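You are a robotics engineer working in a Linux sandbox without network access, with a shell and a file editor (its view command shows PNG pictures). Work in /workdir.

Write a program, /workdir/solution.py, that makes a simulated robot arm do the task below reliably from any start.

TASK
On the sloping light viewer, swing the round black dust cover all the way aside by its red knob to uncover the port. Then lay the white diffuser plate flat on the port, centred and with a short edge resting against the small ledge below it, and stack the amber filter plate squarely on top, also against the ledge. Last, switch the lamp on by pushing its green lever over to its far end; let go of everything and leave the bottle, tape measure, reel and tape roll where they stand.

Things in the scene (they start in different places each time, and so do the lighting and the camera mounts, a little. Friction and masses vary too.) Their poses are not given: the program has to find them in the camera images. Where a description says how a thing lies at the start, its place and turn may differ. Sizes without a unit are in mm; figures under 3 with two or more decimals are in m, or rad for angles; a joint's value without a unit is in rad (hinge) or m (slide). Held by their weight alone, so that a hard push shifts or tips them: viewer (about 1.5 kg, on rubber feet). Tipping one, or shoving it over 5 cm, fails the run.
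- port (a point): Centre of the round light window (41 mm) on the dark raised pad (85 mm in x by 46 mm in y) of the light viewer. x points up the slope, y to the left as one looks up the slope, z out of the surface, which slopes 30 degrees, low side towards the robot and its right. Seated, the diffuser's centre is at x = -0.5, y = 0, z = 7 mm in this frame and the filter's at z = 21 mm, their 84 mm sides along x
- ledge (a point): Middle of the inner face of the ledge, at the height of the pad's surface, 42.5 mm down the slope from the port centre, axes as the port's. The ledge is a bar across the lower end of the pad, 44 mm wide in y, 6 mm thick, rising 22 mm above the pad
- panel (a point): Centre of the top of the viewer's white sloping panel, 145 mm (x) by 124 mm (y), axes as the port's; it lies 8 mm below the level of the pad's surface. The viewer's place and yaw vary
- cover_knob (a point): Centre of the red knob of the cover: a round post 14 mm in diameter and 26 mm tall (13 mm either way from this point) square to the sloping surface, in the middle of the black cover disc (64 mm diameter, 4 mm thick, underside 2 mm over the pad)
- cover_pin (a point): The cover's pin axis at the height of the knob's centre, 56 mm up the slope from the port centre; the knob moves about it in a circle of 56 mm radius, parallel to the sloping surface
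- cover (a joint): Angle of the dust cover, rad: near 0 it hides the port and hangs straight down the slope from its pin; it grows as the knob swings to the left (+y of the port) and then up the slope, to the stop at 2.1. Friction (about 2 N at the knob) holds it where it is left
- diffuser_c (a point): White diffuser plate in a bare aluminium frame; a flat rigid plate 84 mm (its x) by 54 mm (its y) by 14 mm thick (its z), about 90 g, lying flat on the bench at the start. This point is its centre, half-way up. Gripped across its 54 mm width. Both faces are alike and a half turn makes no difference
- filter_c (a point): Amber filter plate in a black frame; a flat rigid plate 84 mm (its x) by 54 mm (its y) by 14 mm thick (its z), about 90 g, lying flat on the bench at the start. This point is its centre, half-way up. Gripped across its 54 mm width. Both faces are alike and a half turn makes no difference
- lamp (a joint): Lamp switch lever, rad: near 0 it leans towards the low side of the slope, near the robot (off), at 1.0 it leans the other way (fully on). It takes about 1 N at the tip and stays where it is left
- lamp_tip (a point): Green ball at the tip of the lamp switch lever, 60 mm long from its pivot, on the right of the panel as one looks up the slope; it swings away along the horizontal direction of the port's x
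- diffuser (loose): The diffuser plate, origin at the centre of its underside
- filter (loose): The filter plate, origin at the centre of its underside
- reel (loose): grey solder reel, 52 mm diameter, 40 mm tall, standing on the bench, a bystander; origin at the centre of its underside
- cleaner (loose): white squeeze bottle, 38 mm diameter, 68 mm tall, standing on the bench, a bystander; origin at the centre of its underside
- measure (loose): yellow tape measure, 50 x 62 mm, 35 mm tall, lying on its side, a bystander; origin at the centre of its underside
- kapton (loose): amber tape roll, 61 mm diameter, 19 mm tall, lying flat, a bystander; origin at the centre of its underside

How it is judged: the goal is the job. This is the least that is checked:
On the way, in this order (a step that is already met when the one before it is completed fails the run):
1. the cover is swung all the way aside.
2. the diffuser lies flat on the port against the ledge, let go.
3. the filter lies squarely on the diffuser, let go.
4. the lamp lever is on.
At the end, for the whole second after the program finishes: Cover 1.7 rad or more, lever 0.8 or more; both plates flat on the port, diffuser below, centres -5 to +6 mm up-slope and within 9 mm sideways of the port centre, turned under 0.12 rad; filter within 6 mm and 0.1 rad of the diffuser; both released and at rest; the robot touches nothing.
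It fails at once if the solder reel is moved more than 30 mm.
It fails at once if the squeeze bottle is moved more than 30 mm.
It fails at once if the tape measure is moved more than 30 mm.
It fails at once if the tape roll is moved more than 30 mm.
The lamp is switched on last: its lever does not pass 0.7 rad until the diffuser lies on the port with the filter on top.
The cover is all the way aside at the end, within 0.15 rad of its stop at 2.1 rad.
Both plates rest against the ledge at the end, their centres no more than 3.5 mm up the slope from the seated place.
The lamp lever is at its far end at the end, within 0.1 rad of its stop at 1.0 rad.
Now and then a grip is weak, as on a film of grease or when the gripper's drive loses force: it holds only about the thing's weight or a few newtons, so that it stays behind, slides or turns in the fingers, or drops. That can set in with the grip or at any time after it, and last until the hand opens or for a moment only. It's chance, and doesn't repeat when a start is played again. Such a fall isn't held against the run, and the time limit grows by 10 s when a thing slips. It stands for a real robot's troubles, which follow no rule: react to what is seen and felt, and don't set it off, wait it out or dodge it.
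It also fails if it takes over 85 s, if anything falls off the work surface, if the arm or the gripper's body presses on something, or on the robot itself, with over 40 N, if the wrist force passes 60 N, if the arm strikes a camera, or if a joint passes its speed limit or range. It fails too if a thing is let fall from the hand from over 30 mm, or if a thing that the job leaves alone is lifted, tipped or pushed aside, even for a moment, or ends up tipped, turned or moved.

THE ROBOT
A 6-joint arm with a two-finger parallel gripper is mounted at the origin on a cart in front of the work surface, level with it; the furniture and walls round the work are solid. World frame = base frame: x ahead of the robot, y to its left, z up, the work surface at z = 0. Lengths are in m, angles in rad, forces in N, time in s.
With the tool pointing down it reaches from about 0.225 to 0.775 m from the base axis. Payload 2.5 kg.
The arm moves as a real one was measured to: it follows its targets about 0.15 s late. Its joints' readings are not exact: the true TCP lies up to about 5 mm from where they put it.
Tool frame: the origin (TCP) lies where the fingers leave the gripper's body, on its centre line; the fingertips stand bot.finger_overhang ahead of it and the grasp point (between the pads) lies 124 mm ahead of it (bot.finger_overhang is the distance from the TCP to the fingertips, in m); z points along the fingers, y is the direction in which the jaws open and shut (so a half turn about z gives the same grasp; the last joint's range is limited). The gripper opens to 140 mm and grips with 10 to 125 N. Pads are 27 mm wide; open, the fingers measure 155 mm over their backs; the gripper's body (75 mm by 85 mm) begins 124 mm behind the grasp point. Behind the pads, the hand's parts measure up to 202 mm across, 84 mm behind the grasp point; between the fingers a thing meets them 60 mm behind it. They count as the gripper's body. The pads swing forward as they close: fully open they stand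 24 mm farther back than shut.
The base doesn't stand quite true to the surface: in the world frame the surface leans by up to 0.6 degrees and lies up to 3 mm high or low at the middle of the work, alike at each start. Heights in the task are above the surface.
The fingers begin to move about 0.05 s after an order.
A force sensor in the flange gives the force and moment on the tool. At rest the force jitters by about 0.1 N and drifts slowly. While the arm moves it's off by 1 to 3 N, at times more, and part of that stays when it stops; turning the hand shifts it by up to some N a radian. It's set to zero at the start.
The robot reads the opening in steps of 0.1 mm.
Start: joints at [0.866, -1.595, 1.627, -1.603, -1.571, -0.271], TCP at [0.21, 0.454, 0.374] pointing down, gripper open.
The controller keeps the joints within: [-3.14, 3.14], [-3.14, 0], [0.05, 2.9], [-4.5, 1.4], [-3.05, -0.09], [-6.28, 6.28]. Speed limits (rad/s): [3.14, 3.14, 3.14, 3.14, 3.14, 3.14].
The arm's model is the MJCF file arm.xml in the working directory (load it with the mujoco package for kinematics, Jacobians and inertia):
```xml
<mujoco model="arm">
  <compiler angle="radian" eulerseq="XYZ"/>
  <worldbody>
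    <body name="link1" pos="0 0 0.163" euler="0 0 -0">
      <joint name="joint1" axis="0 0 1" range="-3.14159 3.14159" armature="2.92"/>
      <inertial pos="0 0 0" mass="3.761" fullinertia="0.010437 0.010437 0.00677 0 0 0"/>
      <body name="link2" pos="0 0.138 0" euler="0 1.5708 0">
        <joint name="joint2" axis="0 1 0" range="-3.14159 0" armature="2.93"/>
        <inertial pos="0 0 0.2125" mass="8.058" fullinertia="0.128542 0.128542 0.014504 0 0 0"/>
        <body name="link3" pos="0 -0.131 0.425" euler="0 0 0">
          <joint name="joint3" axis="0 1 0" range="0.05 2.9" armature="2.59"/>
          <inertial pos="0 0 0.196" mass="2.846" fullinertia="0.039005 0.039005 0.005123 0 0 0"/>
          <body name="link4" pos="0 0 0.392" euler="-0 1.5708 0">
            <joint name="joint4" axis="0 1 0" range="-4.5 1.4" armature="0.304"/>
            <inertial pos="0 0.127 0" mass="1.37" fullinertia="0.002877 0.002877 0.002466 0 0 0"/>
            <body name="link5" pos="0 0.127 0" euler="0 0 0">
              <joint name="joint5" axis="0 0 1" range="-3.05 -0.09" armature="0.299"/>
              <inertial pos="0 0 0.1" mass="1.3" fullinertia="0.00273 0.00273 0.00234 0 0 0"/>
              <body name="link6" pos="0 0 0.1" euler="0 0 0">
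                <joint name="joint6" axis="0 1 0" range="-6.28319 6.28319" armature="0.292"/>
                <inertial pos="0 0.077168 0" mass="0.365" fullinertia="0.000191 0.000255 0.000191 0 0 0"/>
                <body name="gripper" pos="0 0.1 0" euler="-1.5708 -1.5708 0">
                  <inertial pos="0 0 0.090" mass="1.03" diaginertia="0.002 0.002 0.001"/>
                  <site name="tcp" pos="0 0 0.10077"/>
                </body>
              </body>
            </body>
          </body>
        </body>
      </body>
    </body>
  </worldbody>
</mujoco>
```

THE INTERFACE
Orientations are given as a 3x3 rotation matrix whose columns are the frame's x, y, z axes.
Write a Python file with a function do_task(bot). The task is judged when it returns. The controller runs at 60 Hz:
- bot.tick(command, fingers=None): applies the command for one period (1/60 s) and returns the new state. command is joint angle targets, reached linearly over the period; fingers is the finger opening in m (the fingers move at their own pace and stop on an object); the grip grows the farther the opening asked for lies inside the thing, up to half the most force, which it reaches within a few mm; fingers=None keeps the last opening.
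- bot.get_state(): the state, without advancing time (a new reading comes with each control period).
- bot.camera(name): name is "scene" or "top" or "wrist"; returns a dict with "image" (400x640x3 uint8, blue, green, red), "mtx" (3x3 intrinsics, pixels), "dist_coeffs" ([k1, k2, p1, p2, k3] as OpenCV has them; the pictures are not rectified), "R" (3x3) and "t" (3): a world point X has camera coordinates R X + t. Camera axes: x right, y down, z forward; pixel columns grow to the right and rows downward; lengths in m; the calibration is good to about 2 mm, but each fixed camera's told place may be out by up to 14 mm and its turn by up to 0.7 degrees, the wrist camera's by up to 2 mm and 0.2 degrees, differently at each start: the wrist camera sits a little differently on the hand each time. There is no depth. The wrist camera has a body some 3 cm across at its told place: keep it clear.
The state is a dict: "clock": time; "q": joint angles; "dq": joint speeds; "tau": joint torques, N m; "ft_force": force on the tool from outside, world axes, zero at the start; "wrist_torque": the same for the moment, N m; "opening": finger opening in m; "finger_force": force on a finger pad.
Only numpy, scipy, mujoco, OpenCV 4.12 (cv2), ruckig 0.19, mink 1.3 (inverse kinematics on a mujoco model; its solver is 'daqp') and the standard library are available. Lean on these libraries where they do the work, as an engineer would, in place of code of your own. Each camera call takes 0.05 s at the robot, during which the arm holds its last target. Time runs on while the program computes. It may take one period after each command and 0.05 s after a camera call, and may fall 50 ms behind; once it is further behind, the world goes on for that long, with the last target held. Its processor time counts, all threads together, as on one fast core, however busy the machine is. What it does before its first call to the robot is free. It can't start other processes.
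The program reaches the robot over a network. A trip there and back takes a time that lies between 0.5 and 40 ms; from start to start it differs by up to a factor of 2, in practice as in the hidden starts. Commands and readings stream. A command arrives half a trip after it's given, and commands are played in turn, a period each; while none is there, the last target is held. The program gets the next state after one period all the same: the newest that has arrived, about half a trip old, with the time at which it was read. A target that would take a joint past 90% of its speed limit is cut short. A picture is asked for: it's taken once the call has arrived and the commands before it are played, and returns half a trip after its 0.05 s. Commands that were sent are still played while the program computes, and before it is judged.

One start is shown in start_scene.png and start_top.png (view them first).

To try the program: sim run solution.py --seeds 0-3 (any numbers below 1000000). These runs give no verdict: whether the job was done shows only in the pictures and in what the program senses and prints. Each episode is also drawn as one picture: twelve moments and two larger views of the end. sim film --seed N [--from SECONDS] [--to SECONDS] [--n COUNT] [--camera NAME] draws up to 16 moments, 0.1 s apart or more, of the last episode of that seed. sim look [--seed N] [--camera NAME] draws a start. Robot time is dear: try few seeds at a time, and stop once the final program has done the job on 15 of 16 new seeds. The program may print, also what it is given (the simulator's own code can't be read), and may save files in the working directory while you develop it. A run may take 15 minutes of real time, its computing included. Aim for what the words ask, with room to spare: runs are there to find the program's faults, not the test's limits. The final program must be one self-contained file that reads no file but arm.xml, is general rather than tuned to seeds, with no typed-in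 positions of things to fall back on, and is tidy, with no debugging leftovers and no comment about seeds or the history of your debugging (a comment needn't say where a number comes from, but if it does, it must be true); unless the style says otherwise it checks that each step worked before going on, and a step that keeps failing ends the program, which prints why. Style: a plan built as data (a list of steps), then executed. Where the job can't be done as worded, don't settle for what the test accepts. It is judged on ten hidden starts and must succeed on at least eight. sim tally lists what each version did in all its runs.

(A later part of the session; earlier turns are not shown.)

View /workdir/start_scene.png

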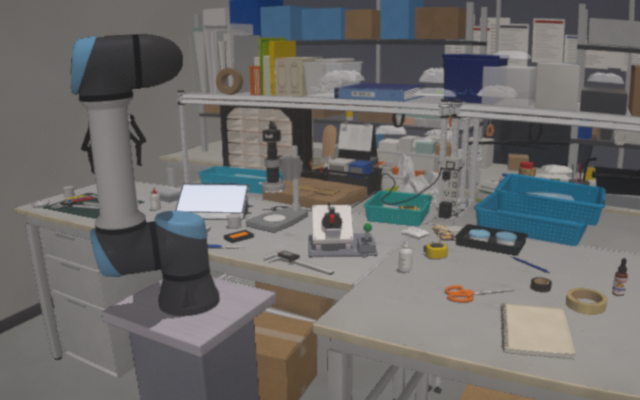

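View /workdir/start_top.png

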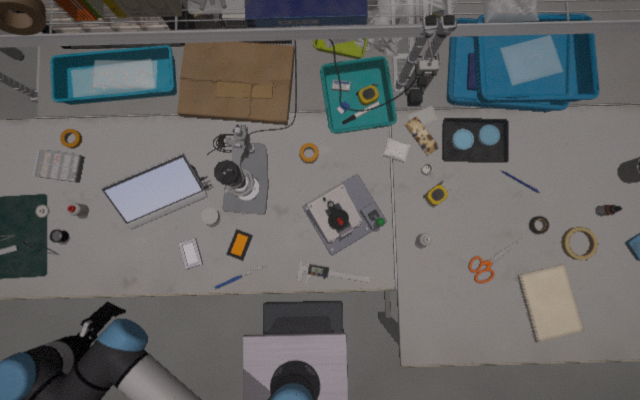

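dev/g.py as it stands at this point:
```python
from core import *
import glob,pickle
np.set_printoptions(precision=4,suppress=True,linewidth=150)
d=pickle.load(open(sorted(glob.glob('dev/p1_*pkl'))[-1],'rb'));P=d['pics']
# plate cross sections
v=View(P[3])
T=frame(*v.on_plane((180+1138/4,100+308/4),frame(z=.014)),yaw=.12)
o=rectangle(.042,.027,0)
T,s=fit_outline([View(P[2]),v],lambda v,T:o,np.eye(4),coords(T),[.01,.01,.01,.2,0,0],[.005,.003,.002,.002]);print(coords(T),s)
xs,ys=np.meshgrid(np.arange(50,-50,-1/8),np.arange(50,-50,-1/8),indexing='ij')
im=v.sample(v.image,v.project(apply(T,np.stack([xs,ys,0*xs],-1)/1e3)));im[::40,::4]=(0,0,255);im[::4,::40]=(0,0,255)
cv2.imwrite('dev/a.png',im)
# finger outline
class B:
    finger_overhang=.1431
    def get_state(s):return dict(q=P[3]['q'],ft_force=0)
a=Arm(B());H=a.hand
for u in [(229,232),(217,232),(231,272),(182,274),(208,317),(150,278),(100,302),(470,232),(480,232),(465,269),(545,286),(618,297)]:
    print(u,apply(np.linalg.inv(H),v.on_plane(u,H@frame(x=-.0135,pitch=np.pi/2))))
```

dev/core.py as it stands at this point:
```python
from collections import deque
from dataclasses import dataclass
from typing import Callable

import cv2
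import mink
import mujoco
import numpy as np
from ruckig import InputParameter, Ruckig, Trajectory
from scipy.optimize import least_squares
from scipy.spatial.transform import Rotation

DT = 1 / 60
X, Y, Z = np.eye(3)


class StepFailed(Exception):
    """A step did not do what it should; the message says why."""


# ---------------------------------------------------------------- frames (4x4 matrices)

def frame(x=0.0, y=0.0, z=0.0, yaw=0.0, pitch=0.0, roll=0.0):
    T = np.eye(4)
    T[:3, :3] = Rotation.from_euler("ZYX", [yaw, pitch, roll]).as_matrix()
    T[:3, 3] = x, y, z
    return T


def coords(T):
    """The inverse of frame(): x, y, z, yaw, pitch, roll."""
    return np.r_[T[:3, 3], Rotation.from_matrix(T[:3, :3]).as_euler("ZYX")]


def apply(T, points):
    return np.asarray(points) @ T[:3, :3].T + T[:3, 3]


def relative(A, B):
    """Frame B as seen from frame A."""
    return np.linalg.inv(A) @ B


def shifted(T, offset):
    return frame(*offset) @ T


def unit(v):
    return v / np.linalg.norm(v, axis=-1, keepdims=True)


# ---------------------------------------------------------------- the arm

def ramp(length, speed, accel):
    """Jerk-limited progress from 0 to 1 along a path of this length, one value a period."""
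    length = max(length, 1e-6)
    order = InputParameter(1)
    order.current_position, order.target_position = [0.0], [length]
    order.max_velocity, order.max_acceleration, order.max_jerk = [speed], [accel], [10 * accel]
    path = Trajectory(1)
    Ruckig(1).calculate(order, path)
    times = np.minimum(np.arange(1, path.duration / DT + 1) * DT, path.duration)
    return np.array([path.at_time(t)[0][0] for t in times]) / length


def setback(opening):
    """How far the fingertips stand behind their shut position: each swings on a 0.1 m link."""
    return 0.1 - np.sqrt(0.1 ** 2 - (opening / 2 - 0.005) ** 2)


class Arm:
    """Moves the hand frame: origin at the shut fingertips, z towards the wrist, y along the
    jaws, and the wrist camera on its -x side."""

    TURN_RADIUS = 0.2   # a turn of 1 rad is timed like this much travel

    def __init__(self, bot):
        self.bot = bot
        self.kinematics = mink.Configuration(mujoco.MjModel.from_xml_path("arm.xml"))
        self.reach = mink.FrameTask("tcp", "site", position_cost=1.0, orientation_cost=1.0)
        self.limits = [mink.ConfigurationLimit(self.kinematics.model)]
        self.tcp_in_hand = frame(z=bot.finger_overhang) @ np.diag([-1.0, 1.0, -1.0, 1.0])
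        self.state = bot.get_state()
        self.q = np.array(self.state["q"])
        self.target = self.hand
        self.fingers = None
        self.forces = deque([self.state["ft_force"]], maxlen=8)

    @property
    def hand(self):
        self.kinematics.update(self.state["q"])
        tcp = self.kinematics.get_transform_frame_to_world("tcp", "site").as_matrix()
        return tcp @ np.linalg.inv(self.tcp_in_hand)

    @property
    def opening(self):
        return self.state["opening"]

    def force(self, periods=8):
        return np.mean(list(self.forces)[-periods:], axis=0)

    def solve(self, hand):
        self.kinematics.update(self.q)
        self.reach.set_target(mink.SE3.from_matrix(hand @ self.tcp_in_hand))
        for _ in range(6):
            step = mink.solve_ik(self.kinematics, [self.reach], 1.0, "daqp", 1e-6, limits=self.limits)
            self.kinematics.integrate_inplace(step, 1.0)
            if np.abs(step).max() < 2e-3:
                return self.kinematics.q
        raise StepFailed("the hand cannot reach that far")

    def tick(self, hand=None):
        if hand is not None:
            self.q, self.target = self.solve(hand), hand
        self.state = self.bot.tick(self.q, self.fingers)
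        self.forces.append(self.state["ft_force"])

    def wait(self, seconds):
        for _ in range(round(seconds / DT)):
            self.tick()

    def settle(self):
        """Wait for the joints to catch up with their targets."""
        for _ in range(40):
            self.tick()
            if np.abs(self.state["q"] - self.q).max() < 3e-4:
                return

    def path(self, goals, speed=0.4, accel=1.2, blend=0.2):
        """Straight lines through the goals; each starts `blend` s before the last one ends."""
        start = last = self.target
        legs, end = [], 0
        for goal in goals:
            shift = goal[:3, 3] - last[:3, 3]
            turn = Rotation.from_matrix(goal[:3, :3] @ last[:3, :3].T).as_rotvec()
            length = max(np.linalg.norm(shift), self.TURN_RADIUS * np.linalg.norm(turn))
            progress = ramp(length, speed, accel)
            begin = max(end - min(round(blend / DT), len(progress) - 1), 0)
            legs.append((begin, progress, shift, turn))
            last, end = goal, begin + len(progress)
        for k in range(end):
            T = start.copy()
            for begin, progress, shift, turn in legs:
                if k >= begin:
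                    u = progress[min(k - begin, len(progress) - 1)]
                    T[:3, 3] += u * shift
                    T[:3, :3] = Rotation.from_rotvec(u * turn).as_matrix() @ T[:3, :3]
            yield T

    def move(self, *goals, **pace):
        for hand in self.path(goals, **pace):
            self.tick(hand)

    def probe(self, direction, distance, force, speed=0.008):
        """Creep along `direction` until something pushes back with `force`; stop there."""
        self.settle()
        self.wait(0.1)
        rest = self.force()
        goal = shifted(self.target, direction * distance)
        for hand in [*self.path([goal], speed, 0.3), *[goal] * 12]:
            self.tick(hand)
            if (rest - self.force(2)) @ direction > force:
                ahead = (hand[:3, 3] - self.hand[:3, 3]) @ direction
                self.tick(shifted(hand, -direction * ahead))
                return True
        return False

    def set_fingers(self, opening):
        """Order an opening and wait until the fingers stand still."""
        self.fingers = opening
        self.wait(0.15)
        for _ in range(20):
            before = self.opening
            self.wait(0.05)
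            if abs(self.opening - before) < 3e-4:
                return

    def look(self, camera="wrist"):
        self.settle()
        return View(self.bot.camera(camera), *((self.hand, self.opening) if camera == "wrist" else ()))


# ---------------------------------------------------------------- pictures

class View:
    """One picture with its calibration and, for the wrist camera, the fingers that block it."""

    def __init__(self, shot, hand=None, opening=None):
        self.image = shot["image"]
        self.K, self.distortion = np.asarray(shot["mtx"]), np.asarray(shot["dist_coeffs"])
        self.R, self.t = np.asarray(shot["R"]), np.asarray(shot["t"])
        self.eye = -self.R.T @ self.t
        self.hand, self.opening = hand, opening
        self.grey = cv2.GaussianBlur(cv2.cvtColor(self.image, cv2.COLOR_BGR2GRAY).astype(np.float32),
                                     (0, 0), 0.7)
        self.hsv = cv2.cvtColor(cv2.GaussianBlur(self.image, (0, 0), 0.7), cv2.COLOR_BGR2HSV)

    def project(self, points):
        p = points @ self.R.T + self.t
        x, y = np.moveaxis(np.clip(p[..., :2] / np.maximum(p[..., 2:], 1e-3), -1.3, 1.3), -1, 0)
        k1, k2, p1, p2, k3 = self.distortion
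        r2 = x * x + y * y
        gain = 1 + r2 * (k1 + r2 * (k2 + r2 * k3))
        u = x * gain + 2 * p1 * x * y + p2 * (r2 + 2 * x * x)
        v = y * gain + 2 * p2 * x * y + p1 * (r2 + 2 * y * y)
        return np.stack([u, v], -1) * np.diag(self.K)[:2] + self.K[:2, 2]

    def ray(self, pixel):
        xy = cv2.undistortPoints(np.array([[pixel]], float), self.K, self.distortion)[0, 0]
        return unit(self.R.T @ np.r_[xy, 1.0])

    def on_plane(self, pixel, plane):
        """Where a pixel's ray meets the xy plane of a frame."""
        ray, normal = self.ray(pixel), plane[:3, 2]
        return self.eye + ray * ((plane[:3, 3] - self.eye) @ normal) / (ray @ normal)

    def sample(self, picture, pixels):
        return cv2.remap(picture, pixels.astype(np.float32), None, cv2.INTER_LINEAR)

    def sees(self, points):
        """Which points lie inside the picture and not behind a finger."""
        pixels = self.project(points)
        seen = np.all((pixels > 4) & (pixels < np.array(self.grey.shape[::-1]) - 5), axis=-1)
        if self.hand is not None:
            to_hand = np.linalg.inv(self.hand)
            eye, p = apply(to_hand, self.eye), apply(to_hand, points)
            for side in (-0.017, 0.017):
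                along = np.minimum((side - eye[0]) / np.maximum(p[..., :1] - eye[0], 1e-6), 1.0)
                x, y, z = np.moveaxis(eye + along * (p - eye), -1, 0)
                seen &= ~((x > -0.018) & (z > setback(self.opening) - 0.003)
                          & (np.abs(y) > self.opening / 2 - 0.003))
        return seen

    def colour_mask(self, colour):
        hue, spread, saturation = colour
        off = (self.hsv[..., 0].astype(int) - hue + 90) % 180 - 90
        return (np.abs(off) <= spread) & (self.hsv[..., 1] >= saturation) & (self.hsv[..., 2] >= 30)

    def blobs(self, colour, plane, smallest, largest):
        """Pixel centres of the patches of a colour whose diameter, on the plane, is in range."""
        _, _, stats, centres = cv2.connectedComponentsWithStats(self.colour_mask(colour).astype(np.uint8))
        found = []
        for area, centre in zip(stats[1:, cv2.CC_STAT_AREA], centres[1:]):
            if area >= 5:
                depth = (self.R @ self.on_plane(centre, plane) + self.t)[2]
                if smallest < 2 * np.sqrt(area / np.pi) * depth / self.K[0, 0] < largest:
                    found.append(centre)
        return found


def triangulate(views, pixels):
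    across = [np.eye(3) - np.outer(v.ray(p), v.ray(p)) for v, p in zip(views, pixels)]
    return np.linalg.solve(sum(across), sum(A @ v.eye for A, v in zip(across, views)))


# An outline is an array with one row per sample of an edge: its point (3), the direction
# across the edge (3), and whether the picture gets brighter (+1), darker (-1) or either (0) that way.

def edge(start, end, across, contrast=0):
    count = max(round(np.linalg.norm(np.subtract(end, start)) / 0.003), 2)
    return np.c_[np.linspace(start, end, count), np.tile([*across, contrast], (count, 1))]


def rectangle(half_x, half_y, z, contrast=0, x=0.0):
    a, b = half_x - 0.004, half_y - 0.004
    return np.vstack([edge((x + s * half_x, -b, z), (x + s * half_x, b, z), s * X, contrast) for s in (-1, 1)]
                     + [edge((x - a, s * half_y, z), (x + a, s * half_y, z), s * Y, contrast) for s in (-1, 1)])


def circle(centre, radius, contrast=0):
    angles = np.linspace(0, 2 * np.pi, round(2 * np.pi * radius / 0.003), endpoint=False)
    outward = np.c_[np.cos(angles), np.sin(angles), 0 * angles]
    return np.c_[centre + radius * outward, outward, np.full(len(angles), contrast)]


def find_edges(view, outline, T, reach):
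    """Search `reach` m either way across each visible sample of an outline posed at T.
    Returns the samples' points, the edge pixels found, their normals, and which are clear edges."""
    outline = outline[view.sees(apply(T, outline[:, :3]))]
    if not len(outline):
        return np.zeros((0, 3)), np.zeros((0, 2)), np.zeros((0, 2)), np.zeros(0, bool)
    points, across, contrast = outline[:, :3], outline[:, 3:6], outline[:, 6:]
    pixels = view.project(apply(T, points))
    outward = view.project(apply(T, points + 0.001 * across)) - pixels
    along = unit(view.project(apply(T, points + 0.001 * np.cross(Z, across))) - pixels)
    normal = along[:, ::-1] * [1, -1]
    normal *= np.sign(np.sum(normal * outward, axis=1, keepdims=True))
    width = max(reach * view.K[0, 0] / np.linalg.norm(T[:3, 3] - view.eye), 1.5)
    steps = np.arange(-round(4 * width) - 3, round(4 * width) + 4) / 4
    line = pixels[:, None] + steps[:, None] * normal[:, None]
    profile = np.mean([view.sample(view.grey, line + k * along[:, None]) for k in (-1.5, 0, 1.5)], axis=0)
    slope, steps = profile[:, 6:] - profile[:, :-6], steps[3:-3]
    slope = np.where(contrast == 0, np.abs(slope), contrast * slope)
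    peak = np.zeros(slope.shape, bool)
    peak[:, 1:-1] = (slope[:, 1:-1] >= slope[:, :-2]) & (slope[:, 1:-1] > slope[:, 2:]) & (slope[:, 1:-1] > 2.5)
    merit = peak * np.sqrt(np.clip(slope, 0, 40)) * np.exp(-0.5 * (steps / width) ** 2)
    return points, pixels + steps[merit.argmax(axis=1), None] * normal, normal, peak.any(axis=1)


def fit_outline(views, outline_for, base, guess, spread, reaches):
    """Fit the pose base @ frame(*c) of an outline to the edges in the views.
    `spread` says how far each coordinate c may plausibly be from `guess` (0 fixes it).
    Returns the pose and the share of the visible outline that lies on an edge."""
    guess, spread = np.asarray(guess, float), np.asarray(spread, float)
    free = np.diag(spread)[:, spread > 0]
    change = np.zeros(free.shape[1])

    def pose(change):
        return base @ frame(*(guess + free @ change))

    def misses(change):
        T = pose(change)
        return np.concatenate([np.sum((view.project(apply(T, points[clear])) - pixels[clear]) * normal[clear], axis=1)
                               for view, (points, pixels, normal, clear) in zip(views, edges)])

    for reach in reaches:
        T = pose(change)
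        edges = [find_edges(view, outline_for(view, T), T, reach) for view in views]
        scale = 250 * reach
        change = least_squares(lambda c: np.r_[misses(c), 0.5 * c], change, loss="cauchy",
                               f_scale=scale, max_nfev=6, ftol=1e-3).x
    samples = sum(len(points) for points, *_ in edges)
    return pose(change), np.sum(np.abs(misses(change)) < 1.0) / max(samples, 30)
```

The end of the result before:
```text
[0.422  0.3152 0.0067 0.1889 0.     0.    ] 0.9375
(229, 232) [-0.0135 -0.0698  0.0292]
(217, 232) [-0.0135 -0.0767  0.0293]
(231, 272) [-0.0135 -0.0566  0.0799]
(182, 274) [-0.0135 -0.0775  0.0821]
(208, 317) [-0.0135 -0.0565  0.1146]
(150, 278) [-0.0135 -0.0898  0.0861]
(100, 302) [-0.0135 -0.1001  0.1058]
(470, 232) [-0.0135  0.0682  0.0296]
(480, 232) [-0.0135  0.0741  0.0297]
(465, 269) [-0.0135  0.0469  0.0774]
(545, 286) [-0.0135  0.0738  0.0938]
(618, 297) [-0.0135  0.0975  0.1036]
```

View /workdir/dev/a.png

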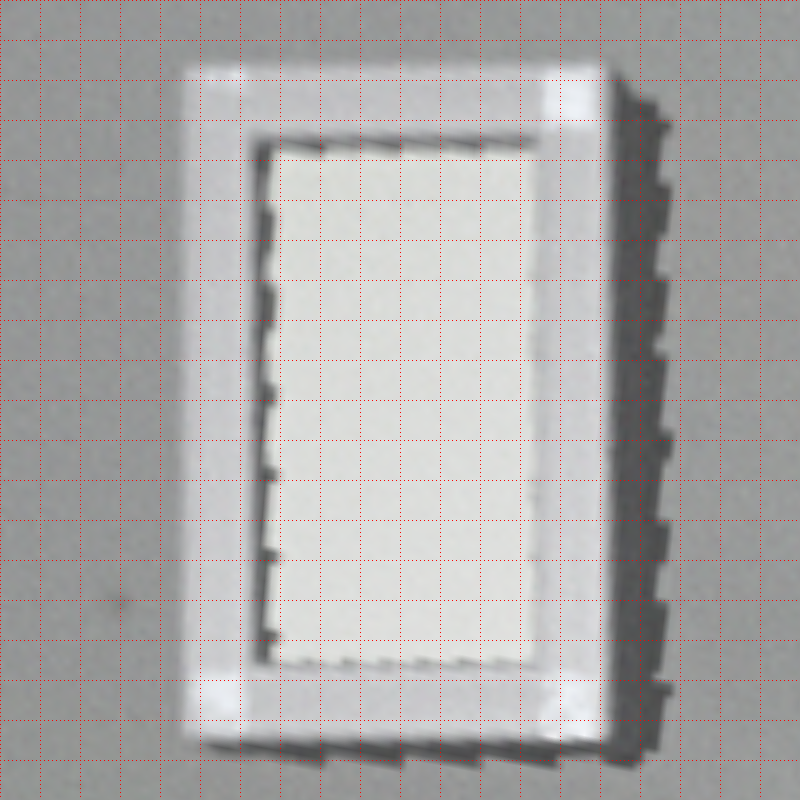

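```bash
cd /workdir; cat > dev/see.py <<'E'


# ---------------------------------------------------------------- what the things look like

# Colours as OpenCV hue, hue tolerance and least saturation.
RED, GREEN, AMBER = (0, 8, 130), (68, 11, 100), (20, 14, 130)

# A plate's frame has its origin at the centre of the top face.
PLATE_HALF, WINDOW_HALF, PLATE_THICKNESS = (0.042, 0.027), (0.033, 0.018), 0.014


@dataclass(frozen=True)
class Plate:
    name: str
    amber: bool
    layer: int

    @property
    def seat(self):
        """Its pose in the port's frame when it rests against the ledge."""
        return frame(x=-0.0005, z=(self.layer + 1) * PLATE_THICKNESS)

    def outline(self, view, T):
        rim = rectangle(*PLATE_HALF, 0.0, contrast=int(self.amber))
        if self.amber:
            # A black wall merges with the black top: where one is in view, its foot is the edge.
            eye = apply(np.linalg.inv(T), view.eye)
            rim[np.sum((eye - rim[:, :3]) * rim[:, 3:6], axis=1) > 0, 2] = -PLATE_THICKNESS
        return np.vstack([rim, rectangle(*WINDOW_HALF, 0.0, contrast=-int(self.amber))])

    def matches_colour(self, view, T):
        grid = np.stack(np.meshgrid(np.linspace(-0.027, 0.027, 9), np.linspace(-0.012, 0.012, 5), 0.0), -1)
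        points = apply(T, grid.reshape(-1, 3))
        points = points[view.sees(points)]
        if len(points) < 8:
            return False
        u, v = view.project(points).round().astype(int).T
        if self.amber:
            return view.colour_mask(AMBER)[v, u].mean() > 0.6
        return np.mean((view.hsv[v, u, 1] < 70) & (view.hsv[v, u, 2] > 45)) > 0.8


DIFFUSER, FILTER = Plate("diffuser", amber=False, layer=0), Plate("filter", amber=True, layer=1)


def plate_candidates(view, plane, radius, cell):
    """Poses, best first, at which a plate's two nested rectangles show on a plane, within
    `radius` of its origin. The picture is unwarped onto the plane at `cell` m a pixel."""
    n = round((radius + 0.05) / cell)
    axis = np.arange(-n, n + 1) * cell
    points = apply(plane, np.stack([*np.meshgrid(axis, axis), np.zeros((2 * n + 1,) * 2)], -1))
    flat = np.log(view.sample(view.grey, view.project(points)) + 10)
    near = (np.hypot(*np.meshgrid(axis, axis)) < radius).astype(np.float32)
    found = []
    for angle in np.arange(-90, 90, 7.5):
        turn = cv2.getRotationMatrix2D((n, n), angle, 1.0)
        turned = cv2.warpAffine(flat, turn, flat.shape, borderMode=cv2.BORDER_REPLICATE)
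        slopes = [np.abs(cv2.Sobel(turned, cv2.CV_32F, 1 - k, k)) for k in (0, 1)]
        sides = []
        for k in (0, 1):
            strength = np.tanh(2.5 * np.maximum(slopes[k] - 1.5 * slopes[1 - k], 0))
            lines = cv2.blur(strength, (1, round(2 * WINDOW_HALF[1 - k] / cell) | 1)[::1 - 2 * k])
            for sign in (-1, 1):
                outer, inner = (np.roll(lines, sign * round(half[k] / cell), axis=1 - k)
                                for half in (PLATE_HALF, WINDOW_HALF))
                sides.append(np.sqrt(np.abs(outer * inner)) + 0.5 * (outer + inner))
        clutter = cv2.blur(np.tanh(slopes[0] + slopes[1]), (round(0.05 / cell) | 1, round(0.02 / cell) | 1))
        score = (sum(sides) / 4 + np.minimum.reduce(sides) - clutter) * near
        for _ in range(4):
            _, best, _, (u, v) = cv2.minMaxLoc(score)
            cv2.circle(score, (u, v), round(0.04 / cell), 0.0, -1)
            found.append((best, plane @ frame(yaw=np.radians(angle)) @ frame((u - n) * cell, (v - n) * cell)))
    poses = []
    for score, T in sorted(found, key=lambda item: -item[0]):
        if score > 0.3 and all(np.linalg.norm(T[:3, 3] - other[:3, 3]) > 0.03 for _, other in poses):
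            poses.append((score, T))
    return poses
E
cat dev/core.py dev/see.py > dev/lib.py
cat > dev/g.py <<'E'
from lib import *
import glob,pickle,time
np.set_printoptions(precision=3,suppress=True,linewidth=150)
d=pickle.load(open(sorted(glob.glob('dev/p1_*pkl'))[-1],'rb'));P=d['pics']
for i in [1]+list(range(3,15)):
    v=View(dict(P[0],image=cv2.imread('pics/look_%d.png'%i)));t=time.time()
    c=plate_candidates(v,frame(.45,0,.014),.45,.003)
    print(i,'%.2f'%(time.time()-t))
    for pl in(DIFFUSER,FILTER):print('  ',pl.name,[(round(s,2),coords(T)[[0,1,3]]) for s,T in c if pl.matches_colour(v,T)][:3])
for i in(2,3):
    v=View(P[i]);c=plate_candidates(v,frame(.45,.2,.014),.25,.002)
    for pl in(DIFFUSER,FILTER):print('  ',pl.name,[(round(s,2),coords(T)[[0,1,3]]) for s,T in c if pl.matches_colour(v,T)][:3])
E
python dev/g.py
```

```text
1 0.07
   diffuser [(1.76, array([ 0.761, -0.31 ,  1.309])), (1.73, array([ 0.792,  0.213, -1.571])), (1.51, array([ 0.504,  0.298, -0.131]))]
   filter [(3.42, array([0.507, 0.087, 0.   ]))]
3 0.06
   diffuser [(1.99, array([ 0.428,  0.335, -0.262])), (1.65, array([0.668, 0.282, 0.393])), (1.56, array([ 0.748, -0.315,  1.178]))]
   filter [(3.32, array([ 0.463,  0.134, -0.393]))]
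4 0.06
   diffuser [(2.51, array([ 0.491,  0.234, -0.262])), (1.62, array([0.323, 0.258, 1.309])), (1.6, array([ 0.542, -0.262,  0.654]))]
   filter [(3.41, array([0.477, 0.131, 0.262]))]
5 0.06
   diffuser [(2.2, array([ 0.049,  0.088, -0.654])), (1.59, array([ 0.744,  0.21 , -1.571])), (1.42, array([ 0.554, -0.252,  0.524]))]
   filter [(3.41, array([ 0.483,  0.086, -0.131]))]
6 0.06
   diffuser [(1.64, array([ 0.762,  0.186, -1.571])), (1.37, array([ 0.609, -0.048, -1.178])), (1.31, array([ 0.211, -0.113,  0.131]))]
   filter [(3.29, array([ 0.391,  0.353, -0.131]))]
7 0.06
   diffuser [(1.45, array([0.787, 0.189, 1.44 ])), (1.38, array([ 0.224, -0.102,  0.131])), (1.34, array([ 0.579,  0.141, -1.571]))]
   filter [(3.28, array([0.478, 0.268, 0.393]))]
8 0.06
   diffuser [(1.82, array([ 0.789,  0.225, -1.571])), (1.3, array([0.474, 0.36 , 0.524])), (1.26, array([ 0.756, -0.296,  1.309]))]
   filter [(3.48, array([ 0.482,  0.117, -0.393]))]
9 0.06
   diffuser [(1.78, array([ 0.558, -0.163,  0.785])), (1.54, array([ 0.759,  0.204, -1.571])), (1.28, array([ 0.333, -0.051,  0.   ]))]
   filter [(3.36, array([ 0.402,  0.274, -0.262]))]
10 0.07
   diffuser [(1.31, array([ 0.783,  0.174, -1.571])), (1.18, array([0.433, 0.088, 0.262])), (1.09, array([ 0.733, -0.337,  1.309]))]
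   filter [(3.33, array([ 0.448,  0.316, -0.393]))]
11 0.06
   diffuser [(1.87, array([ 0.578, -0.258,  0.524])), (1.76, array([ 0.742, -0.289,  1.309])), (1.76, array([0.456, 0.374, 0.524]))]
   filter [(3.38, array([ 0.456,  0.079, -0.262]))]
12 0.06
   diffuser [(2.17, array([ 0.428,  0.195, -0.262])), (1.58, array([ 0.713, -0.33 ,  1.178])), (1.51, array([ 0.753,  0.18 , -1.571]))]
   filter [(3.46, array([0.453, 0.345, 0.   ]))]
13 0.06
   diffuser [(1.63, array([ 0.726, -0.313,  1.178])), (1.52, array([ 0.782,  0.192, -1.44 ])), (1.36, array([ 0.214, -0.092,  0.131]))]
   filter [(3.35, array([0.495, 0.12 , 0.   ]))]
14 0.06
   diffuser [(1.74, array([ 0.789,  0.186, -1.571])), (1.6, array([0.48 , 0.119, 0.131])), (1.33, array([ 0.76 , -0.325,  1.309]))]
   filter [(3.39, array([0.454, 0.335, 0.524]))]
   diffuser [(2.53, array([0.423, 0.313, 0.131])), (0.87, array([0.551, 0.11 , 1.44 ])), (0.84, array([0.64 , 0.071, 0.654]))]
   filter [(3.5, array([ 0.486,  0.115, -0.524]))]
   diffuser [(2.61, array([0.421, 0.313, 0.131])), (0.95, array([ 0.632,  0.24 , -1.44 ])), (0.92, array([ 0.622,  0.319, -1.178]))]
   filter [(1.87, array([ 0.486,  0.115, -0.524]))]
```

```bash
cd /workdir; cat > dev/task.py <<'E'


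# The viewer, in the port's frame unless said otherwise.
SLOPE = np.pi / 6
PORT_HEIGHT = 0.078                              # above the bench
PIN, KNOB_HEIGHT, COVER_RADIUS, COVER_STOP = 0.056, 0.019, 0.032, 2.1
LEVER_PIVOT = np.array([-0.0416, -0.100, -0.0405])   # in the level frame: the port's, without its slope
LEVER_LENGTH, LEVER_STOP = 0.060, 1.0
PANEL_EDGES = rectangle(0.0720, 0.0615, -0.009, x=0.0125)
PAD_EDGES = rectangle(0.0425, 0.023, 0.0, contrast=1)
WINDOW_EDGES = circle(np.zeros(3), 0.0205)
LOOK_AT_PORT = frame(0.085, 0.018, 0.06)          # puts the wrist camera square above the port


def level(port):
    return port @ frame(pitch=SLOPE)


def cover_frame(angle):
    """On the knob's axis, at the pad's height; y is the way the knob travels as it opens."""
    return frame(x=PIN, yaw=-angle) @ frame(x=-PIN)


def ball_position(angle):
    """The lever's ball in the level frame; the lever stands upright half-way."""
    lean = angle - LEVER_STOP / 2
    return LEVER_PIVOT + LEVER_LENGTH * np.array([np.sin(lean), 0.0, np.cos(lean)])


def rough_port(view):
    """The port's pose from the red knob and the green ball, with the cover shut and the lamp off."""
    knob = apply(frame(pitch=-SLOPE), KNOB_HEIGHT * Z)
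    span = ball_position(0.0) - knob
    planes = [frame(z=PORT_HEIGHT + p[2]) for p in (knob, knob + span)]
    knobs, balls = ([view.on_plane(pixel, plane) for pixel in view.blobs(colour, plane, *sizes)]
                    for colour, plane, sizes in zip((RED, GREEN), planes, ((0.008, 0.032), (0.016, 0.040))))
    ring = circle(np.zeros(3), 0.021)[:, :3]
    pairs = [(abs(np.linalg.norm(b - k) - np.linalg.norm(span)), k, b) for k in knobs for b in balls
             if np.median(view.sample(view.grey, view.project(k + ring)[None])) < 60]
    miss, k, b = min(pairs, key=lambda pair: pair[0], default=(np.inf, None, None))
    if miss > 0.025:
        raise StepFailed("no red knob on a black cover with a green ball beside it in view")
    yaw = np.arctan2(*(b - k)[1::-1]) - np.arctan2(*span[1::-1])
    return frame(*k, yaw=yaw) @ frame(*-knob, pitch=-SLOPE)


def nearest_on_arc(view, colour, sizes, angles, points):
    """The angle at which a part that moves through `points` best explains a patch of its colour."""
    pixels = view.project(points)
    blobs = view.blobs(colour, frame(*points.mean(axis=0)), *sizes)
    gaps = np.array([np.linalg.norm(pixels - blob, axis=1) for blob in blobs])
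    if not blobs or gaps.min() > 15:
        raise StepFailed("the knob or the lever's ball is not where it can be")
    return angles[gaps.min(axis=0).argmin()]


def cover_angle(view, port):
    angles = np.arange(-0.3, COVER_STOP + 0.3, 0.005)
    knob = np.c_[PIN * (1 - np.cos(angles)), PIN * np.sin(angles), np.full(len(angles), KNOB_HEIGHT)]
    return nearest_on_arc(view, RED, (0.008, 0.032), angles, apply(port, knob))


def lever_angle(view, port):
    angles = np.arange(-0.3, LEVER_STOP + 0.3, 0.005)
    return nearest_on_arc(view, GREEN, (0.016, 0.040), angles, apply(level(port), [*map(ball_position, angles)]))


def fit_port(view, guess, bare=True, reaches=(0.004, 0.002, 0.0015)):
    """Refine the port's pose on the edges of the panel and, while it is bare, the pad."""
    outline = np.vstack([PANEL_EDGES, PAD_EDGES, WINDOW_EDGES] if bare else [PANEL_EDGES])
    x, y, _ = apply(np.linalg.inv(cover_frame(cover_angle(view, guess))), outline[:, :3]).T
    hidden = (np.hypot(x, y) < COVER_RADIUS + 0.004) | ((x > 0) & (x < PIN) & (np.abs(y) < 0.013))
    start = coords(guess)
    start[4:] = -SLOPE, 0.0
    return fit_outline([view], lambda *_: outline[~hidden], np.eye(4), start,
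                       [0.01, 0.01, 0.01, 0.1, 0.002, 0.002], reaches)


# ---------------------------------------------------------------- the job

JAWS_ROUND_PLATE, JAWS_ON_PLATE = 0.070, 0.040
TIP_CLEARANCE = 0.003       # of the fingertips over the underside of a plate they hold


def facing(T, hand):
    """A plate's pose, or its half turn if that is closer to the way the hand faces."""
    return T if T[:3, 0] @ hand[:3, 0] > 0 else T @ frame(yaw=np.pi)


class Job:
    def __init__(self, bot):
        self.arm = Arm(bot)
        self.port = None
        self.last_seen = {}

    def find_plates(self):
        top = self.arm.look("top")
        bench = frame(x=0.45, z=PLATE_THICKNESS)
        c = [T for s, T in plate_candidates(top, bench, 0.45, 0.003) if FILTER.matches_colour(top, T)]
        self.port = rough_port(top)
        x, y, _ = c[0][:3, 3]
        self.arm.move(frame(x, y, 0.28, pitch=-0.17))
        view = self.arm.look()
        c = plate_candidates(view, frame(x, y, PLATE_THICKNESS), 0.35, 0.002)
        for plate in (DIFFUSER, FILTER):
            cc = [(s, T) for s, T in c if plate.matches_colour(view, T)]
            print(plate.name, [(s, coords(T)) for s, T in cc[:2]])
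            self.last_seen[plate] = cc[0][1]

    def find_viewer(self):
        self.arm.move(self.port @ LOOK_AT_PORT @ frame(z=0.06))
        view = self.arm.look()
        guess = rough_port(view)
        fits = [fit_port(view, shifted(guess, y * guess[:3, 1]) , reaches=(0.008, 0.004, 0.002, 0.0015)) for y in (0, -0.008)]
        print("port", coords(self.port), coords(guess), [(coords(T), s) for T, s in fits])
        self.port = max(fits, key=lambda f: f[1])[0]
        self.look_at_port()

    def look_at_port(self, *via, bare=True):
        self.arm.move(*via, self.port @ LOOK_AT_PORT)
        view = self.arm.look()
        port, support = fit_port(view, self.port, bare)
        self.cover = cover_angle(view, port)
        print("port", coords(port), support, "cover", self.cover, "lever", lever_angle(view, port))
        if bare:
            self.port = port
        return view, port

    def swing_cover(self):
        arm = self.arm

        def round_knob(angle, height=0.014):
            return self.port @ cover_frame(angle) @ frame(z=height)
        arm.fingers = 0.036
        arm.move(round_knob(self.cover, 0.05))
        arm.move(round_knob(self.cover), speed=0.1)
        arm.set_fingers(0.019)
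        sweep = COVER_STOP - 0.05 - self.cover
        for u in ramp(abs(sweep), 1.2, 3.0):
            arm.tick(round_knob(self.cover + u * sweep))
        print("stop felt", arm.probe(arm.target[:3, 1], 0.012, 3.0), coords(relative(round_knob(COVER_STOP), arm.hand)))
        arm.set_fingers(0.036)
        arm.move(arm.target @ frame(z=0.04))
        arm.fingers = JAWS_ROUND_PLATE
        self.look_at_port()

    def in_hand(self, plate):
        view = self.arm.look()
        T, support = fit_outline([view], plate.outline, view.hand, [0, 0, 0.0135, 0, 0, 0],
                                 [0.01, 0.003, 0.005, 0.005, 0.1, 0.005], (0.005, 0.003, 0.0015, 0.0015))
        G = relative(view.hand, T)
        print("in hand", coords(G), support, self.arm.opening, self.arm.state["finger_force"])
        return G

    def seat_plate(self, plate):
        arm = self.arm
        T = facing(self.last_seen[plate], np.eye(4))
        arm.fingers = JAWS_ROUND_PLATE
        arm.move(self.port @ frame(0, 0.13, 0.08), T @ frame(z=0.10), T @ frame(z=0.045))
        view = arm.look()
        T, support = fit_outline([view], plate.outline, np.eye(4), coords(T), [0.01, 0.01, 0.01, 0.2, 0, 0],
                                 (0.006, 0.003, 0.0015, 0.0015))
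        print(plate.name, coords(T), support)
        arm.move(T @ frame(z=0.02), T @ frame(z=-PLATE_THICKNESS + 0.007 - setback(JAWS_ROUND_PLATE)), speed=0.1)
        felt = arm.probe(-Z, 0.016, 4.0)
        print("bench", felt, coords(relative(T, arm.hand))[2] + setback(JAWS_ROUND_PLATE))
        arm.move(arm.target @ frame(z=TIP_CLEARANCE + setback(JAWS_ROUND_PLATE) - setback(0.054)))
        arm.set_fingers(JAWS_ON_PLATE)
        self.in_hand(plate)
        arm.move(arm.target @ frame(z=0.08))
        G = self.in_hand(plate)

        def holding(x=0.0, y=0.0, z=0.0):
            return self.port @ frame(x, y, z) @ plate.seat @ np.linalg.inv(frame(*G[:3, 3]))
        arm.move(holding(0.005, 0.13, 0.035), holding(0.005, 0, 0.035))
        G = self.in_hand(plate)
        arm.move(holding(0.005, 0, 0.005), speed=0.1)
        print("pad", arm.probe(-self.port[:3, 2], 0.010, 3.0), coords(relative(holding(), arm.hand)))
        arm.move(arm.target @ frame(z=0.0008))
        print("ledge", arm.probe(-self.port[:3, 0], 0.009, 3.0), coords(relative(holding(), arm.hand)))
        arm.settle()
        self.in_hand(plate)
        arm.set_fingers(JAWS_ROUND_PLATE)
        view, port = self.look_at_port(arm.target @ frame(z=0.04), bare=False)
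        T, support = fit_outline([view], plate.outline, self.port @ plate.seat, np.zeros(6), [0.01, 0.01, 0.003, 0.1, 0, 0],
                                 (0.005, 0.003, 0.0015, 0.0015))
        print("seated", coords(relative(self.port @ plate.seat, T)), coords(relative(port @ plate.seat, T)), support)

    def switch_on(self):
        arm = self.arm
        L = level(self.port)
        off, on = ball_position(0.0), ball_position(LEVER_STOP)
        arm.fingers = 0.0
        start = L @ frame(*off) @ frame(x=-0.040, z=-0.010)
        above = L @ frame(*off) @ frame(x=0.06, y=0.018, z=0.07)
        arm.move(above)
        print("lever", lever_angle(arm.look(), self.port))
        arm.move(start @ frame(z=0.06), start, speed=0.2)
        arm.move(L @ frame(*on) @ frame(x=-0.027 - 0.008, z=-0.010), speed=0.06)
        print("felt", arm.probe(L[:3, 0], 0.02, 3.0), apply(np.linalg.inv(L), arm.hand[:3, 3]))
        arm.move(arm.target @ frame(x=-0.012), arm.target @ frame(x=-0.012, z=0.07), above)
        print("lever", lever_angle(arm.look(), self.port))
        arm.fingers = 0.14
        self.look_at_port(bare=False)


def do_task(bot):
    job = Job(bot)
    job.find_plates()
    job.find_viewer()
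    job.swing_cover()
    job.seat_plate(DIFFUSER)
    job.seat_plate(FILTER)
    job.switch_on()
E
cat > dev/rec.py <<'E'


import pickle, time
np.set_printoptions(precision=4, suppress=True, linewidth=170)
class Rec:
    def __init__(s, bot): s.bot=bot; s.finger_overhang=bot.finger_overhang; s.log=[]; s.pics=[]
    def get_state(s): return s.bot.get_state()
    def tick(s, q, f=None):
        st=s.bot.tick(q, f); s.log.append((np.array(q), f, st)); return st
    def camera(s, n):
        c=s.bot.camera(n); s.pics.append(dict(c, name=n, state=s.log[-1][2] if s.log else s.bot.get_state())); return c
_do=do_task; _print=print
def do_task(bot):
    global print
    r=Rec(bot)
    print=lambda *a: _print('%5.1f'%(r.log[-1][2]['clock'] if r.log else 0), *a)
    try: _do(r)
    finally:
        n='dev/rec/%d.pkl'%(time.time()*1000); _print(n)
        pickle.dump(dict(log=r.log, pics=r.pics), open(n,'wb'))
E
mkdir -p dev/rec; cat > dev/build.sh <<'E'
cd /workdir; cat dev/core.py dev/see.py dev/task.py > dev/lib.py; cat dev/lib.py dev/rec.py > dev/run.py
E
sh dev/build.sh
cat > dev/g.py <<'E'
from lib import *
import glob,pickle,time
np.set_printoptions(precision=4,suppress=True,linewidth=150)
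d=pickle.load(open(sorted(glob.glob('dev/p1_*pkl'))[-1],'rb'));P=d['pics']
for i in [1]+list(range(3,15)):
    v=View(dict(P[0],image=cv2.imread('pics/look_%d.png'%i)));print(coords(rough_port(v)))
for c in P[4:]:
    v=View(c);g=rough_port(v);t=time.time();T,s=fit_port(v,g,reaches=(.008,.004,.002,.0015));print(coords(g),coords(T),s,cover_angle(v,T),lever_angle(v,T),time.time()-t)
E
python dev/g.py
```

```text
[ 0.5871 -0.0822  0.078   0.8938 -0.5236 -0.    ]
[ 0.5725 -0.1706  0.078   0.5488 -0.5236  0.    ]
[ 0.5062 -0.1478  0.078   0.7482 -0.5236 -0.    ]
[ 0.5409 -0.1392  0.078   0.5747 -0.5236  0.    ]
[ 0.5356 -0.0617  0.078   0.6374 -0.5236  0.    ]
[ 0.5707 -0.0916  0.078   0.6283 -0.5236 -0.    ]
[ 0.5527 -0.036   0.078   0.6246 -0.5236  0.    ]
[ 0.5171 -0.0586  0.078   0.8327 -0.5236  0.    ]
[ 0.5445 -0.128   0.078   0.7577 -0.5236  0.    ]
[ 0.5586 -0.1455  0.078   0.5987 -0.5236  0.    ]
[ 0.5036 -0.1058  0.078   0.5104 -0.5236  0.    ]
[ 0.5681 -0.0628  0.078   0.5697 -0.5236  0.    ]
[ 0.5465 -0.1156  0.078   0.6672 -0.5236 -0.    ]
[ 0.4963 -0.1405  0.078   0.5438 -0.5236  0.    ] [ 0.5009 -0.1472  0.0776  0.5106 -0.5105 -0.0373] 0.8793969849246231 0.1250000000000004 0.020000000000000295 0.032816171646118164
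[ 0.4967 -0.14    0.078   0.5295 -0.5236  0.    ] [ 0.5006 -0.1472  0.0774  0.508  -0.5143 -0.0266] 0.8391959798994975 0.1350000000000004 -0.024999999999999745 0.03523874282836914
[ 0.4966 -0.139   0.078   0.5282 -0.5236  0.    ] [ 0.4986 -0.1472  0.0792  0.5035 -0.5147 -0.0237] 0.7437185929648241 0.1300000000000004 -0.004999999999999727 0.028941631317138672
Traceback (most recent call last):
  File "/workdir/dev/g.py", line 8, in <module>
    v=View(c);g=rough_port(v);t=time.time();T,s=fit_port(v,g,reaches=(.008,.004,.002,.0015));print(coords(g),coords(T),s,cover_angle(v,T),lever_angle(v,T),time.time()-t)
                                                                                                                                          ~~~~~~~~~~~^^^^^
  File "/workdir/dev/lib.py", line 465, in lever_angle
    return nearest_on_arc(view, GREEN, (0.016, 0.040), angles, apply(level(port), [*map(ball_position, angles)]))
  File "/workdir/dev/lib.py", line 453, in nearest_on_arc
    raise StepFailed("the knob or the lever's ball is not where it can be")
lib.StepFailed: the knob or the lever's ball is not where it can be
```

```bash
cd /workdir; python - <<'E'
s=open('dev/core.py').read()
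old=s[s.index("    for reach in reaches:\n        T = pose(change)"):s.index("    samples = sum(")]
new='''    def cost(change, scale):
        miss = misses(change) / scale
        return np.r_[scale * np.sign(miss) * np.sqrt(np.log1p(miss ** 2)), change]

    for reach in reaches:
        T = pose(change)
        edges = [find_edges(view, outline_for(view, T), T, reach) for view in views]
        change = least_squares(cost, change, args=(300 * reach,), max_nfev=8, ftol=1e-3).x
'''
open('dev/core.py','w').write(s.replace(old,new))
s=open('dev/task.py').read()
open('dev/task.py','w').write(s.replace("gaps.min() > 15","gaps.min() > 30").replace("0.1, 0.002, 0.002]","0.1, 0.004, 0.004]"))
E
sh dev/build.sh; python dev/g.py | tail -6; sim run dev/run.py --seeds 0
```

```text
[ 0.4963 -0.1405  0.078   0.5438 -0.5236  0.    ] [ 0.5009 -0.1479  0.078   0.5051 -0.5226 -0.0016] 0.8844221105527639 0.1450000000000004 0.010000000000000286 0.036368370056152344
[ 0.4967 -0.14    0.078   0.5295 -0.5236  0.    ] [ 0.5013 -0.1473  0.0766  0.5121 -0.5228 -0.0014] 0.8492462311557789 0.15500000000000042 -0.024999999999999745 0.0335841178894043
[ 0.4966 -0.139   0.078   0.5282 -0.5236  0.    ] [ 0.4984 -0.1476  0.0789  0.5126 -0.5223 -0.0017] 0.7989949748743719 0.1450000000000004 -0.004999999999999727 0.03350472450256348
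[ 0.4953 -0.1386  0.078   0.5354 -0.5236  0.    ] [ 0.4934 -0.1388  0.0786  0.4939 -0.5227 -0.0007] 0.36180904522613067 -0.02999999999999975 0.0250000000000003 0.03091883659362793
[ 0.4979 -0.1407  0.078   0.5277 -0.5236  0.    ] [ 0.499  -0.148   0.0791  0.5094 -0.5228  0.0005] 0.8341708542713567 0.1300000000000004 0.005000000000000282 0.028537988662719727
[ 0.498  -0.1406  0.078   0.5269 -0.5236 -0.    ] [ 0.4929 -0.1396  0.0802  0.5079 -0.5226 -0.0011] 0.46733668341708545 -0.04999999999999977 -0.004999999999999727 0.03202700614929199
seed 0: ran (50.53 s, 0.19 s of it while the program computed)
  peaks (forces smoothed over 0.04 s; joint_speed as a share of its limit): {'wrist_N': 15.27, 'joint_speed': 0.89}
  printed:
      2.1 diffuser [(2.4698801040649414, array([0.4234, 0.3119, 0.014 , 0.2618, 0.    , 0.    ])), (1.48521888256073, array([ 0.7542,  0.1654,  0.014 , -1.4399,  0.    ,  0.    ]))]
      2.1 filter [(3.4343292713165283, array([ 0.4873,  0.1114,  0.014 , -0.5236,  0.    ,  0.    ]))]
      3.8 port [ 0.5    -0.1368  0.078   0.5352 -0.5236  0.    ] [ 0.4958 -0.1406  0.078   0.5363 -0.5236 -0.    ] [(array([ 0.4988, -0.1484,  0.0792,  0.5095, -0.5234, -0.0003]), np.float64(0.8442211055276382)), (array([ 0.4989, -0.1484,  0.0793,  0.508 , -0.5234, -0.0003]), np.float64(0.8472906403940886))]
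      4.8 port [ 0.4986 -0.1478  0.0791  0.5071 -0.5227 -0.0003] 0.8226600985221675 cover 0.1500000000000004 lever 0.03500000000000031
     10.1 stop felt True [-0.0004  0.0024 -0.0002  0.0494  0.0005 -0.0011]
     12.7 port [ 0.4988 -0.148   0.0793  0.5132 -0.5226 -0.0018] 0.9007633587786259 cover 2.110000000000002 lever 0.0250000000000003
     15.4 diffuser [0.4213 0.3155 0.0076 0.1924 0.     0.    ] 0.8014705882352942
     17.3 bench True -0.010164404622087649
     18.0 in hand [-0.0004  0.0016  0.008   0.0015 -0.0429 -0.0006] 0.7961165048543689 0.052528000000000005 27.704392075538635
     19.1 in hand [-0.0021  0.0014  0.0148  0.0003 -0.0316 -0.0001] 0.20689655172413793 0.040066000000000004 0.0
     21.4 in hand [ 0.0004 -0.0004  0.0122 -0.0003 -0.0719  0.    ] 0.36619718309859156 0.040066000000000004 0.0
     23.4 pad True [ 0.005  -0.0001 -0.002   0.0001  0.     -0.0003]
     25.4 ledge False [-0.0039  0.     -0.0011 -0.      0.     -0.    ]
     25.4 in hand [-0.0007  0.0027  0.0138  0.002   0.0971 -0.0006] 0.3855421686746988 0.039932 0.0
     27.1 port [ 0.499  -0.148   0.0787  0.5148 -0.5234 -0.0011] 0.8865248226950354 cover 2.1150000000000024 lever 0.030000000000000304
     27.1 seated [ 0.0005 -0.0001 -0.0092 -0.0077  0.     -0.    ] [ 0.0007 -0.     -0.0086 -0.0091  0.0007 -0.0015] 0.3014705882352941
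     29.4 filter [ 0.487   0.1124  0.0099 -0.5868  0.      0.    ] 0.7647058823529411
     31.4 bench True -0.010715949625330675
     32.2 in hand [-0.0008  0.0005  0.0113  0.0015  0.0075 -0.0009] 0.5242718446601942 0.050518 62.848044633865356
     33.3 in hand [-0.0008  0.0008  0.0109  0.0025 -0.     -0.0011] 0.5392156862745098 0.050518 62.719870805740356
     35.3 in hand [-0.0009  0.0007  0.0112  0.0005 -0.0124 -0.0002] 0.5 0.050518 62.68575310707092
     37.9 pad False [ 0.0049  0.0001 -0.005  -0.0001  0.0001  0.0002]
     39.1 ledge True [ 0.0005  0.     -0.0042  0.     -0.0005  0.0001]
     39.8 in hand [ 0.001   0.0016  0.0058  0.0002 -0.0715 -0.0001] 0.59 0.050518 62.63963341712952
     41.4 port [ 0.499  -0.148   0.0786  0.5146 -0.5231 -0.0009] 0.8794326241134752 cover 2.1150000000000024 lever 0.030000000000000304
     41.4 seated [ 0.     -0.0011 -0.0141 -0.0068  0.      0.    ] [ 0.0002 -0.001  -0.0134 -0.008   0.0005 -0.0016] 0.5882352941176471
     42.6 lever 0.020000000000000295
     46.6 felt True [-0.0441 -0.1     0.0019]
     48.0 lever 0.890000000000001
     49.2 port [ 0.4988 -0.1477  0.079   0.5087 -0.5231 -0.0009] 0.8936170212765957 cover 2.110000000000002 lever 0.8650000000000009
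    dev/rec/1799220233734.pkl
seed 0 drawn, picture: /workdir/pics/film_3_0.png
1 run
```

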